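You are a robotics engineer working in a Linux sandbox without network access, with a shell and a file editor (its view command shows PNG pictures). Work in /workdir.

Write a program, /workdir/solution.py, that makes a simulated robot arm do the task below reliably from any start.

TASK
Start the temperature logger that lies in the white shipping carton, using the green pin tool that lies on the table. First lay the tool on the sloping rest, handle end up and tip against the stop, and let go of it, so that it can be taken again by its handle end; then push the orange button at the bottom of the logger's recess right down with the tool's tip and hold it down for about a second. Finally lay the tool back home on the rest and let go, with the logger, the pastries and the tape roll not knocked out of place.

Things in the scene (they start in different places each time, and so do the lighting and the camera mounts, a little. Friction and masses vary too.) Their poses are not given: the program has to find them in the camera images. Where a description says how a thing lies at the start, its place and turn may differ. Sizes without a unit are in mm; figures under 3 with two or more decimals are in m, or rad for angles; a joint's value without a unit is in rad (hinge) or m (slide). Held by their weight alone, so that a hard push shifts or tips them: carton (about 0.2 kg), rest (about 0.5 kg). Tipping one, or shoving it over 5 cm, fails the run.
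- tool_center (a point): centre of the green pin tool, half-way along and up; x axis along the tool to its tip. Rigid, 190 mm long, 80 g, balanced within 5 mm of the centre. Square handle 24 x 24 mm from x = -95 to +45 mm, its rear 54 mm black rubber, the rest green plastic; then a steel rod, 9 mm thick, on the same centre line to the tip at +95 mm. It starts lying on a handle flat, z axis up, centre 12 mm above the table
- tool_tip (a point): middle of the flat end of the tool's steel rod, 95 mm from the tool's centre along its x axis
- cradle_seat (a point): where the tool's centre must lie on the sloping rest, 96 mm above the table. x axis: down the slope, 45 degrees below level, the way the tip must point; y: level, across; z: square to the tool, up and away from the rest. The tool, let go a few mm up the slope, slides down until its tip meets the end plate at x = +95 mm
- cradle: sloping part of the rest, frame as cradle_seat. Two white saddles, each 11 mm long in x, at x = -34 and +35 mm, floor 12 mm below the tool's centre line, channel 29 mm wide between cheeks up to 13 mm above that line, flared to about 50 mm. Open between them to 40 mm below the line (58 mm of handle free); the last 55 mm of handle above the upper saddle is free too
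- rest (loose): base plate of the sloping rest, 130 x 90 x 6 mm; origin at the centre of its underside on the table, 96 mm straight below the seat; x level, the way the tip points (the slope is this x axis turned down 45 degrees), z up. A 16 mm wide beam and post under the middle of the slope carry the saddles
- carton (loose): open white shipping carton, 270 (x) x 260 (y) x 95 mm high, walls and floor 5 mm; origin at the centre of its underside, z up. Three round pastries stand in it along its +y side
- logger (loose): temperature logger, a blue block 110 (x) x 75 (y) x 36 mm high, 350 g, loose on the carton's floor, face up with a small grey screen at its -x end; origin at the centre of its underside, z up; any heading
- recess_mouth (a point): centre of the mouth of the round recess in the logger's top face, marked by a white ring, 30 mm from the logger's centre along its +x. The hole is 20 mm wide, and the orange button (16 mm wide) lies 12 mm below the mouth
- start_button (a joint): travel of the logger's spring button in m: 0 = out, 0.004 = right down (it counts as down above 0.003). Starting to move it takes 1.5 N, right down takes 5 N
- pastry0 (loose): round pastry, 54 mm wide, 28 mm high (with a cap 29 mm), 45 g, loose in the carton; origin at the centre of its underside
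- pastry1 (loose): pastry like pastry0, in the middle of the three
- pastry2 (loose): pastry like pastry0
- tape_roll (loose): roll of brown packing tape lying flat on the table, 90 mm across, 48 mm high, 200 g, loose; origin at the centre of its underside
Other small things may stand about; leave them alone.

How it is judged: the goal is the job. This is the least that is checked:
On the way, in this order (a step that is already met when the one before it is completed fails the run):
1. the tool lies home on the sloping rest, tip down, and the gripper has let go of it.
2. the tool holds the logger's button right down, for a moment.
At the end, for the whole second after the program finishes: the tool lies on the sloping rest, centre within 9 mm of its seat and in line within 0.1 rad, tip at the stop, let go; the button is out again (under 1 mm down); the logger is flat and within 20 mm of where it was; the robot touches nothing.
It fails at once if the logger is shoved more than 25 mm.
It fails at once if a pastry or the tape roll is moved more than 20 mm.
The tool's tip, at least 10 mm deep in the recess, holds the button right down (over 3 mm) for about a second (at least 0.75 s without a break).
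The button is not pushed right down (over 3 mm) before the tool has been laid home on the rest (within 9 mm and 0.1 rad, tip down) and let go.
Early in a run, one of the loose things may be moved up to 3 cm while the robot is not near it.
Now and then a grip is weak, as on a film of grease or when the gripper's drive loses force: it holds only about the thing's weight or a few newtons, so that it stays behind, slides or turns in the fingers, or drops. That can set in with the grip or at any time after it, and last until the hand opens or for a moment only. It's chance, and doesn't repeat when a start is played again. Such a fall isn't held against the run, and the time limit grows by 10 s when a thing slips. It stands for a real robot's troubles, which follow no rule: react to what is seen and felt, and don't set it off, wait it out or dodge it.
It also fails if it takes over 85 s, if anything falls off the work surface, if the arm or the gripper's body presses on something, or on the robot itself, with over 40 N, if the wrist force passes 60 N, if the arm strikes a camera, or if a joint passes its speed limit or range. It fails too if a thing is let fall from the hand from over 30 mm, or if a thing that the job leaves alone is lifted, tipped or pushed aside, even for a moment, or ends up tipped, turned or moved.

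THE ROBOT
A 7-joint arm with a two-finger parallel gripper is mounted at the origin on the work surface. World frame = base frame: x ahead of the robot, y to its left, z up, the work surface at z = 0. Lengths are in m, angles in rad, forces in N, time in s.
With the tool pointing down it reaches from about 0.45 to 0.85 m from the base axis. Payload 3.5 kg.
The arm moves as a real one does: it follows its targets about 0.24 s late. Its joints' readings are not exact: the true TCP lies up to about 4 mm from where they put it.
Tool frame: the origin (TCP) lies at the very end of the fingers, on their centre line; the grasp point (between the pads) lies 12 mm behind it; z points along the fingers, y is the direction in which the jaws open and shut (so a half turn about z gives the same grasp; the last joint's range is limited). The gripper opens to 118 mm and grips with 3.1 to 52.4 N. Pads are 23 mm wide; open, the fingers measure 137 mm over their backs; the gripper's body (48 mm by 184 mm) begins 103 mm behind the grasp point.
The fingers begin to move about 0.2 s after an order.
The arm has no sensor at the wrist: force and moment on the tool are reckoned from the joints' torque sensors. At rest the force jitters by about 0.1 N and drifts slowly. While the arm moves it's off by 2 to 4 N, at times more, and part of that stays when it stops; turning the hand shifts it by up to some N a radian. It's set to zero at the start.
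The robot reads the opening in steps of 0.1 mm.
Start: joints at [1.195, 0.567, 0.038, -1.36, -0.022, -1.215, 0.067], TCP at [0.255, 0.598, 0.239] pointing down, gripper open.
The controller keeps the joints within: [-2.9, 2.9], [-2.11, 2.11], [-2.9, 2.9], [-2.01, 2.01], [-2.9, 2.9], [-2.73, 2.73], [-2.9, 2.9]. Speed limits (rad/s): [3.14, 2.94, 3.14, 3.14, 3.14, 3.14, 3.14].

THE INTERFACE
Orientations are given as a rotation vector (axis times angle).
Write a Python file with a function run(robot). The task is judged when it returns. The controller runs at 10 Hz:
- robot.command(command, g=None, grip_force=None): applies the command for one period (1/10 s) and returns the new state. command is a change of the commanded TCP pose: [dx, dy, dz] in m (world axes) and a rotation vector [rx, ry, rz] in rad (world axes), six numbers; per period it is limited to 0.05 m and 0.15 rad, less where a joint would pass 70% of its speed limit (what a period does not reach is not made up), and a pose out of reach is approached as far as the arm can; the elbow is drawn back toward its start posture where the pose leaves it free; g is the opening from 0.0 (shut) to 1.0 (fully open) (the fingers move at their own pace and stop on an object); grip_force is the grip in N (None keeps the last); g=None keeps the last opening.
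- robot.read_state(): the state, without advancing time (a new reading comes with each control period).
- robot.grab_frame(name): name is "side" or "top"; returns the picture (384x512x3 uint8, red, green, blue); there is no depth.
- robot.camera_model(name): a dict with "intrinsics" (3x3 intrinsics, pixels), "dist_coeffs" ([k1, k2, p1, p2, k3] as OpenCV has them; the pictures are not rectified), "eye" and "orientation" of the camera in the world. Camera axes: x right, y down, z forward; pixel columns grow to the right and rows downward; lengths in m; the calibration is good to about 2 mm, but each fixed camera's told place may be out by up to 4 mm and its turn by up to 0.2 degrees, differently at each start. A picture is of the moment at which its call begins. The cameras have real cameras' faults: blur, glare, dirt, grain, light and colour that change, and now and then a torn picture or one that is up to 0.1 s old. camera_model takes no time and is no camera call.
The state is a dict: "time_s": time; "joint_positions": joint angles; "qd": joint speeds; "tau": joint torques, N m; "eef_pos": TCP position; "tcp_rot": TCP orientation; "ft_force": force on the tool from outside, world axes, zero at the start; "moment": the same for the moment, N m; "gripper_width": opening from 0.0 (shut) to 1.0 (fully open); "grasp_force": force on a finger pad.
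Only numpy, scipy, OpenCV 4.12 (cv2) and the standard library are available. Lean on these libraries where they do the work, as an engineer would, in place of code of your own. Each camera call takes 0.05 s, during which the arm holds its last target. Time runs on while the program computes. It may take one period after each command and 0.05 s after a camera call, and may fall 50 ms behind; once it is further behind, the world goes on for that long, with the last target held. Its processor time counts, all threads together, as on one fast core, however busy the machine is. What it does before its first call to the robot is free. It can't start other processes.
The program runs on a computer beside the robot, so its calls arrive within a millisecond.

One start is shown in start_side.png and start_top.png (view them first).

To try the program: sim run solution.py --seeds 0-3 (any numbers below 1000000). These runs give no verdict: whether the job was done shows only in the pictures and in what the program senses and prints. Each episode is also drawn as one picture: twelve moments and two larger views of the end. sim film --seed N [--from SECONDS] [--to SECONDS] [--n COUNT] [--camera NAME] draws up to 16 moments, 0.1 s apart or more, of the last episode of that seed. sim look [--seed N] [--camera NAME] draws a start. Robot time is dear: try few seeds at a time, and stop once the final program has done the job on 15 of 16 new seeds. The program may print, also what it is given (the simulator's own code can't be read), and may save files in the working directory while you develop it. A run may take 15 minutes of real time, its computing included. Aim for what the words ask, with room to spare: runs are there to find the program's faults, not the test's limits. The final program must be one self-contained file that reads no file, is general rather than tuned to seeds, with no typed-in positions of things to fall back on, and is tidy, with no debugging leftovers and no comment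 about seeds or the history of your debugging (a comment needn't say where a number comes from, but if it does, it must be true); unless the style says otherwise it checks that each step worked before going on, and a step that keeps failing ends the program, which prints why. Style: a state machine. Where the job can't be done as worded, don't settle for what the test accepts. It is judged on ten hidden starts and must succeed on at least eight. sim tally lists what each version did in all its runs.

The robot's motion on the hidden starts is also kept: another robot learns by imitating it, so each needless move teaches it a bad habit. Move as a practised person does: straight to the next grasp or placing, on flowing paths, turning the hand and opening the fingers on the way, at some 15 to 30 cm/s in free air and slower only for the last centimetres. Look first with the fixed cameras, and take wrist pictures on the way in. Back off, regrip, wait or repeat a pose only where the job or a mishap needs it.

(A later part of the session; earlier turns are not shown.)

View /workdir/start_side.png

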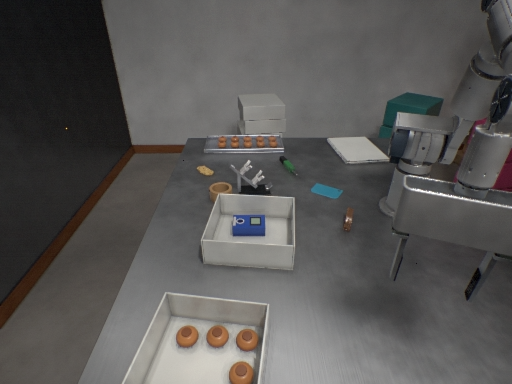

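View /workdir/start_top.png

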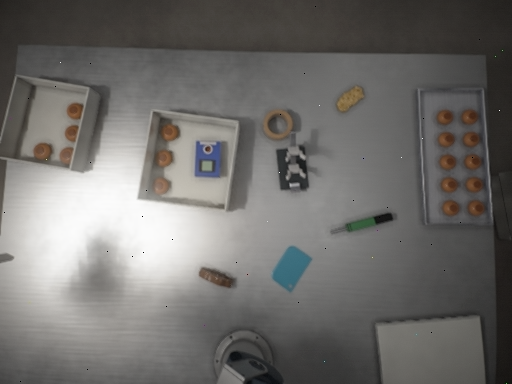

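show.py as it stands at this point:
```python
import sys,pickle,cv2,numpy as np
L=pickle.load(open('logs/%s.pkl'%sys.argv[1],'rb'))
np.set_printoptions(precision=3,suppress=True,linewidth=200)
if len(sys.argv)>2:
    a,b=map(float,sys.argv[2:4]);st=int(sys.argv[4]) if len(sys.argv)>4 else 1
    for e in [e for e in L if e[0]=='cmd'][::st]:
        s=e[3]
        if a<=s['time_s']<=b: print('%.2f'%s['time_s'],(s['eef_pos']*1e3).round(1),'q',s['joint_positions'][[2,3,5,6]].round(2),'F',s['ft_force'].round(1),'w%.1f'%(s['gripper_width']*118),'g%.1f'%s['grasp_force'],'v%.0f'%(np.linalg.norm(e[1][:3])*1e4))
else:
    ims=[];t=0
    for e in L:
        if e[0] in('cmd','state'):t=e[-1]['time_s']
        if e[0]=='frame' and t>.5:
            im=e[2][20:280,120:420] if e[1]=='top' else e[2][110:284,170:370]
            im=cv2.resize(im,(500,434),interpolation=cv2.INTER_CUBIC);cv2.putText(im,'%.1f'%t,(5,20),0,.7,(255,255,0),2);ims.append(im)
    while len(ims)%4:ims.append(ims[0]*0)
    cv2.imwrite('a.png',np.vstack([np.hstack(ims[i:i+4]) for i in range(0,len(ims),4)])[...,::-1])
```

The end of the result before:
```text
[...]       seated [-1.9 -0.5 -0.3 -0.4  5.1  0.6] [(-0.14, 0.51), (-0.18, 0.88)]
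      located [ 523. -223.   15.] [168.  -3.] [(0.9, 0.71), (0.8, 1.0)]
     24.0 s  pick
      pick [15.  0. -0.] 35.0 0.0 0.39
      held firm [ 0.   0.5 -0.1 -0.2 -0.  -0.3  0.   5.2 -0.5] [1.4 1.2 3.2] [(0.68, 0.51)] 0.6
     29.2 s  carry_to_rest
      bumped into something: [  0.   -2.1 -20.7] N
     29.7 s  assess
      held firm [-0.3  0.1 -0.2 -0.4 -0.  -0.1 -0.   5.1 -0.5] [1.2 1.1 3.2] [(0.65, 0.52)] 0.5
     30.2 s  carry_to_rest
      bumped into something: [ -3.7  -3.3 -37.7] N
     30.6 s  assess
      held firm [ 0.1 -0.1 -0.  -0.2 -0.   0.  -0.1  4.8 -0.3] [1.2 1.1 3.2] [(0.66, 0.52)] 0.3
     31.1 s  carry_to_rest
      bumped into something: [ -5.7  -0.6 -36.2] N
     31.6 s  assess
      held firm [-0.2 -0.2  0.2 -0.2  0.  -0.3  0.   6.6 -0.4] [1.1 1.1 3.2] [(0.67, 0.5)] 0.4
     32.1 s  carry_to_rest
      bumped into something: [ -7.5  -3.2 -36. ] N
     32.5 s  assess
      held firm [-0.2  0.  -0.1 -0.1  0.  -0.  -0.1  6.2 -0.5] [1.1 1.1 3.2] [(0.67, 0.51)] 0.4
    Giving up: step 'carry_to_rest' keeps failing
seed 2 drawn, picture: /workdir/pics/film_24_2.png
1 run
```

```bash
cd /workdir; python3 show.py 11867 4.8 8.5; python3 show.py 11867 15.5 17.5;python3 show.py 11867 28.5 31
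```

```text
4.83 [ 510.1 -221.4  125.6] q [-0.16 -1.17 -1.64 -0.19] F [-1.3 -2.2  2. ] w52.0 g0.0 v170
4.93 [ 510.5 -221.9  107.3] q [-0.15 -1.18 -1.61 -0.18] F [-2.7 -1.6  0.9] w52.0 g0.0 v170
5.03 [ 509.4 -221.9   88.6] q [-0.14 -1.19 -1.58 -0.18] F [-1.6 -1.9 -0.4] w52.0 g0.0 v170
5.13 [ 508.9 -222.    70.9] q [-0.13 -1.2  -1.56 -0.17] F [-2.1 -2.5  1.6] w52.0 g0.0 v164
5.23 [ 508.5 -222.1   53.8] q [-0.12 -1.21 -1.53 -0.16] F [-2.4 -1.9  1.1] w52.0 g0.0 v124
5.33 [ 508.2 -222.1   38.3] q [-0.11 -1.21 -1.51 -0.16] F [-2.  -2.1  0.7] w52.0 g0.0 v64
5.43 [ 507.8 -222.    26.3] q [-0.1  -1.22 -1.49 -0.15] F [-2.1 -1.3  0.9] w52.0 g0.0 v15
5.53 [ 507.6 -222.    18.8] q [-0.09 -1.22 -1.48 -0.15] F [-2.4 -1.5  0.2] w52.0 g0.0 v0
5.63 [ 507.8 -222.1   15.4] q [-0.08 -1.22 -1.48 -0.14] F [-1.9 -1.9  1. ] w52.0 g0.0 v0
5.73 [ 507.9 -222.1   13.9] q [-0.08 -1.22 -1.47 -0.14] F [-1.3 -2.7  1.8] w52.0 g0.0 v0
5.83 [ 507.8 -222.1   12.8] q [-0.07 -1.23 -1.47 -0.13] F [-1.9 -2.5  2.5] w52.0 g0.0 v0
5.93 [ 507.5 -222.    12. ] q [-0.07 -1.23 -1.47 -0.13] F [-2.5 -1.9  2.1] w37.7 g0.0 v0
6.03 [ 507.2 -222.    11.5] q [-0.06 -1.23 -1.47 -0.13] F [-0.3  0.8 16.4] w23.8 g45.0 v0
6.23 [ 507.2 -221.9   10.7] q [-0.05 -1.23 -1.47 -0.12] F [-0.3 -2.1  2.8] w24.0 g8.5 v35
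6.33 [ 506.8 -221.7   10.4] q [-0.05 -1.23 -1.47 -0.12] F [-0.  -3.3  0.1] w24.0 g5.0 v73
6.43 [ 506.9 -221.8   10.5] q [-0.04 -1.23 -1.47 -0.12] F [-0.5 -2.6  1.1] w24.0 g4.9 v0
6.71 [ 507.5 -222.2    8.9] q [-0.03 -1.23 -1.47 -0.11] F [-1.6 -2.   0.6] w24.0 g4.9 v34
6.81 [ 507.5 -222.3    9.1] q [-0.03 -1.23 -1.47 -0.11] F [-1.3 -2.1 -0.2] w24.0 g4.9 v109
6.91 [ 508.8 -222.7   12.4] q [-0.03 -1.23 -1.47 -0.11] F [-2.7 -1.2 -3.5] w24.0 g4.9 v200
7.01 [ 508.  -222.4   23.8] q [-0.03 -1.23 -1.49 -0.11] F [-1.7 -3.3 -1.2] w23.9 g4.9 v264
7.16 [ 506.  -221.9   51. ] q [-0.02 -1.23 -1.53 -0.11] F [-1.6 -2.  -0.9] w2.3 g0.0 v396
7.26 [ 505.4 -221.6   72. ] q [-0.02 -1.23 -1.56 -0.11] F [-2.5 -1.1 -0.5] w0.4 g0.0 v384
7.36 [ 507.1 -222.3   81.8] q [-0.02 -1.23 -1.57 -0.11] F [-2.   0.3 -0.6] w0.4 g0.0 v0
7.46 [ 507.4 -222.    80.9] q [-0.02 -1.23 -1.57 -0.11] F [-2.5 -0.4 -1.1] w0.4 g0.0 v0
7.56 [ 507.1 -221.9   76.8] q [-0.01 -1.23 -1.56 -0.11] F [-3.  -2.4  0.8] w0.4 g0.0 v0
7.66 [ 505.8 -221.5   73.5] q [-0.01 -1.24 -1.55 -0.1 ] F [-1.4 -2.6 -1. ] w0.4 g0.0 v0
7.76 [ 505.2 -221.4   72. ] q [-0.01 -1.24 -1.55 -0.1 ] F [-1.5 -2.4 -0.2] w14.9 g0.0 v0
7.86 [ 505.  -221.3   71.3] q [-0.   -1.24 -1.55 -0.1 ] F [-1.6 -1.9 -0.2] w36.9 g0.0 v0
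7.96 [ 504.8 -221.3   70.8] q [ 0.   -1.24 -1.55 -0.1 ] F [-1.6 -2.4  0.5] w50.1 g0.0 v0
8.06 [ 504.7 -221.2   70.4] q [ 0.   -1.24 -1.55 -0.1 ] F [-0.8 -1.8  0.7] w51.8 g0.0 v27
8.16 [ 504.7 -221.2   70.1] q [ 0.01 -1.24 -1.55 -0.1 ] F [-1.4 -2.   1. ] w52.0 g0.0 v88
8.26 [ 505.  -221.2   70.9] q [ 0.01 -1.24 -1.55 -0.09] F [-1.6 -2.  -1.3] w52.0 g0.0 v168
8.36 [ 502.9 -220.6   80. ] q [ 0.01 -1.24 -1.57 -0.09] F [-2.2 -2.1 -1.9] w52.0 g0.0 v239
8.46 [ 501.6 -220.2   96.7] q [ 0.01 -1.24 -1.6  -0.09] F [-0.  -2.5 -2.6] w52.0 g0.0 v276
15.53 [ 503.3 -207.7  155.6] q [-0.05 -1.21 -1.67 -0.12] F [-2.4 -2.   0.5] w52.0 g0.0 v171
15.63 [ 501.7 -215.9  142.7] q [-0.05 -1.2  -1.67 -0.11] F [-2.4 -2.5  0.8] w52.0 g0.0 v170
15.73 [ 504.6 -218.8  126.4] q [-0.04 -1.2  -1.65 -0.11] F [-2.3 -2.2  0.7] w52.0 g0.0 v170
15.83 [ 508.4 -220.5  110.3] q [-0.03 -1.2  -1.62 -0.11] F [-0.9 -1.2  1. ] w52.0 g0.0 v170
15.93 [ 508.5 -220.9   93.1] q [-0.03 -1.21 -1.6  -0.1 ] F [-2.1 -2.5  0.8] w52.0 g0.0 v170
16.03 [ 507.7 -220.9   75.5] q [-0.02 -1.22 -1.57 -0.1 ] F [-3.  -1.3  1.8] w52.0 g0.0 v170
16.13 [ 507.2 -221.    58.2] q [-0.02 -1.23 -1.54 -0.09] F [-1.9 -2.3 -0.6] w52.0 g0.0 v162
16.23 [ 506.9 -221.    41.3] q [-0.01 -1.23 -1.52 -0.09] F [-0.1 -3.5 -0. ] w52.0 g0.0 v120
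16.33 [ 506.5 -221.    26. ] q [-0.01 -1.24 -1.5  -0.08] F [-2.2 -0.8 -0.1] w52.0 g0.0 v59
16.43 [ 506.2 -220.9   14.3] q [-0.   -1.24 -1.48 -0.08] F [-1.6  0.3  0.3] w52.0 g0.0 v12
16.53 [ 506.  -220.9    7.4] q [ 0.   -1.24 -1.47 -0.08] F [ 2.3 -2.  15.2] w52.0 g8.7 v0
16.63 [ 506.  -221.     7.1] q [ 0.   -1.24 -1.47 -0.08] F [ 2.9  2.4 41. ] w52.0 g19.8 v30
16.73 [ 506.  -221.     7.1] q [ 0.01 -1.24 -1.47 -0.07] F [ 3.2  2.3 44. ] w52.0 g21.6 v0
16.83 [ 505.9 -220.9    7. ] q [ 0.01 -1.24 -1.47 -0.07] F [ 8.1  1.5 52.5] w52.0 g25.9 v27
16.93 [ 505.9 -220.9    7. ] q [ 0.01 -1.24 -1.47 -0.07] F [10.6  0.5 55.2] w52.0 g27.1 v88
17.03 [ 505.8 -220.9    7.4] q [ 0.01 -1.24 -1.47 -0.07] F [ 9.1 -3.4 22.7] w52.0 g11.9 v168
17.13 [ 504.4 -220.2   10. ] q [ 0.02 -1.25 -1.47 -0.07] F [-2.1 -2.4 -3.6] w52.0 g0.0 v239
17.23 [ 502.9 -219.8   23.4] q [ 0.02 -1.25 -1.5  -0.07] F [-1.9 -1.2 -0.9] w52.0 g0.0 v567
28.51 [ 506.5 -220.9   21.4] q [-0.   -1.24 -1.49 -0.08] F [-1.3 -3.   0.1] w52.0 g0.0 v12
28.61 [ 506.4 -220.9   14.4] q [ 0.   -1.24 -1.48 -0.08] F [-2.  -1.4  0.2] w52.0 g0.0 v0
28.71 [ 506.5 -221.    11.2] q [ 0.01 -1.24 -1.48 -0.08] F [-0.4 -3.7  1.1] w52.0 g0.0 v0
28.81 [ 506.7 -221.1    9.9] q [ 0.01 -1.24 -1.47 -0.08] F [-0.3 -2.5  2.4] w52.0 g0.0 v0
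28.91 [ 506.7 -221.1    9.2] q [ 0.01 -1.24 -1.47 -0.07] F [-0.8 -1.7  2.2] w52.0 g0.0 v0
29.01 [ 506.7 -221.1    8.9] q [ 0.01 -1.24 -1.47 -0.07] F [-0.8 -1.9  1.7] w37.7 g0.0 v0
29.11 [ 506.6 -221.1    8.6] q [ 0.02 -1.24 -1.47 -0.07] F [-0.2 -1.5  7.9] w23.8 g44.8 v0
29.37 [ 506.6 -221.1    8.6] q [ 0.02 -1.24 -1.47 -0.07] F [-0.9 -0.1 20.8] w23.8 g44.8 v35
29.47 [ 506.6 -221.1    8.6] q [ 0.02 -1.24 -1.47 -0.07] F [ 0.9 -1.1 19.5] w23.8 g44.8 v112
29.57 [ 506.7 -220.9    9.4] q [ 0.02 -1.24 -1.47 -0.07] F [-1.5 -2.2 -1.9] w23.8 g44.8 v203
29.67 [ 506.  -220.5   18.9] q [ 0.03 -1.24 -1.49 -0.07] F [-2.4 -1.7 -0.9] w23.8 g44.8 v401
29.77 [ 506.5 -221.3   22.3] q [ 0.03 -1.25 -1.49 -0.07] F [-2.6 -2.2 -2. ] w23.8 g44.8 v0
29.87 [ 505.8 -221.    16.3] q [ 0.03 -1.25 -1.48 -0.06] F [-3.  -2.4 -0.7] w23.8 g44.8 v0
29.97 [ 504.7 -220.5    9.3] q [ 0.03 -1.25 -1.47 -0.06] F [-2.1 -2.2  0.6] w23.8 g44.8 v0
30.07 [ 504.2 -220.7    8.6] q [ 0.03 -1.25 -1.47 -0.06] F [ 4.7 -0.3 39.6] w23.8 g44.8 v0
30.32 [ 504.2 -220.6    8.6] q [ 0.04 -1.25 -1.48 -0.06] F [ 3.4  0.7 41.7] w23.8 g44.8 v35
30.42 [ 504.2 -220.7    8.6] q [ 0.04 -1.25 -1.48 -0.06] F [ 5.  -0.1 40. ] w23.8 g44.8 v111
30.52 [ 504.2 -220.7    8.8] q [ 0.04 -1.25 -1.48 -0.06] F [-0.4 -3.2  1.7] w23.8 g44.8 v202
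30.62 [ 504.3 -220.6   14.1] q [ 0.04 -1.25 -1.48 -0.06] F [-3.3 -2.3 -1.3] w23.8 g44.8 v356
30.72 [ 504.2 -220.6   17.2] q [ 0.04 -1.25 -1.48 -0.06] F [-1.5 -2.  -2.8] w23.8 g44.8 v0
30.82 [ 502.6 -220.4   13.7] q [ 0.04 -1.26 -1.48 -0.06] F [-0.6 -2.3 -1.1] w23.8 g44.8 v0
30.92 [ 501.9 -220.3    8.6] q [ 0.04 -1.26 -1.48 -0.06] F [ 6.8  0.1 36.5] w23.8 g44.9 v0
```

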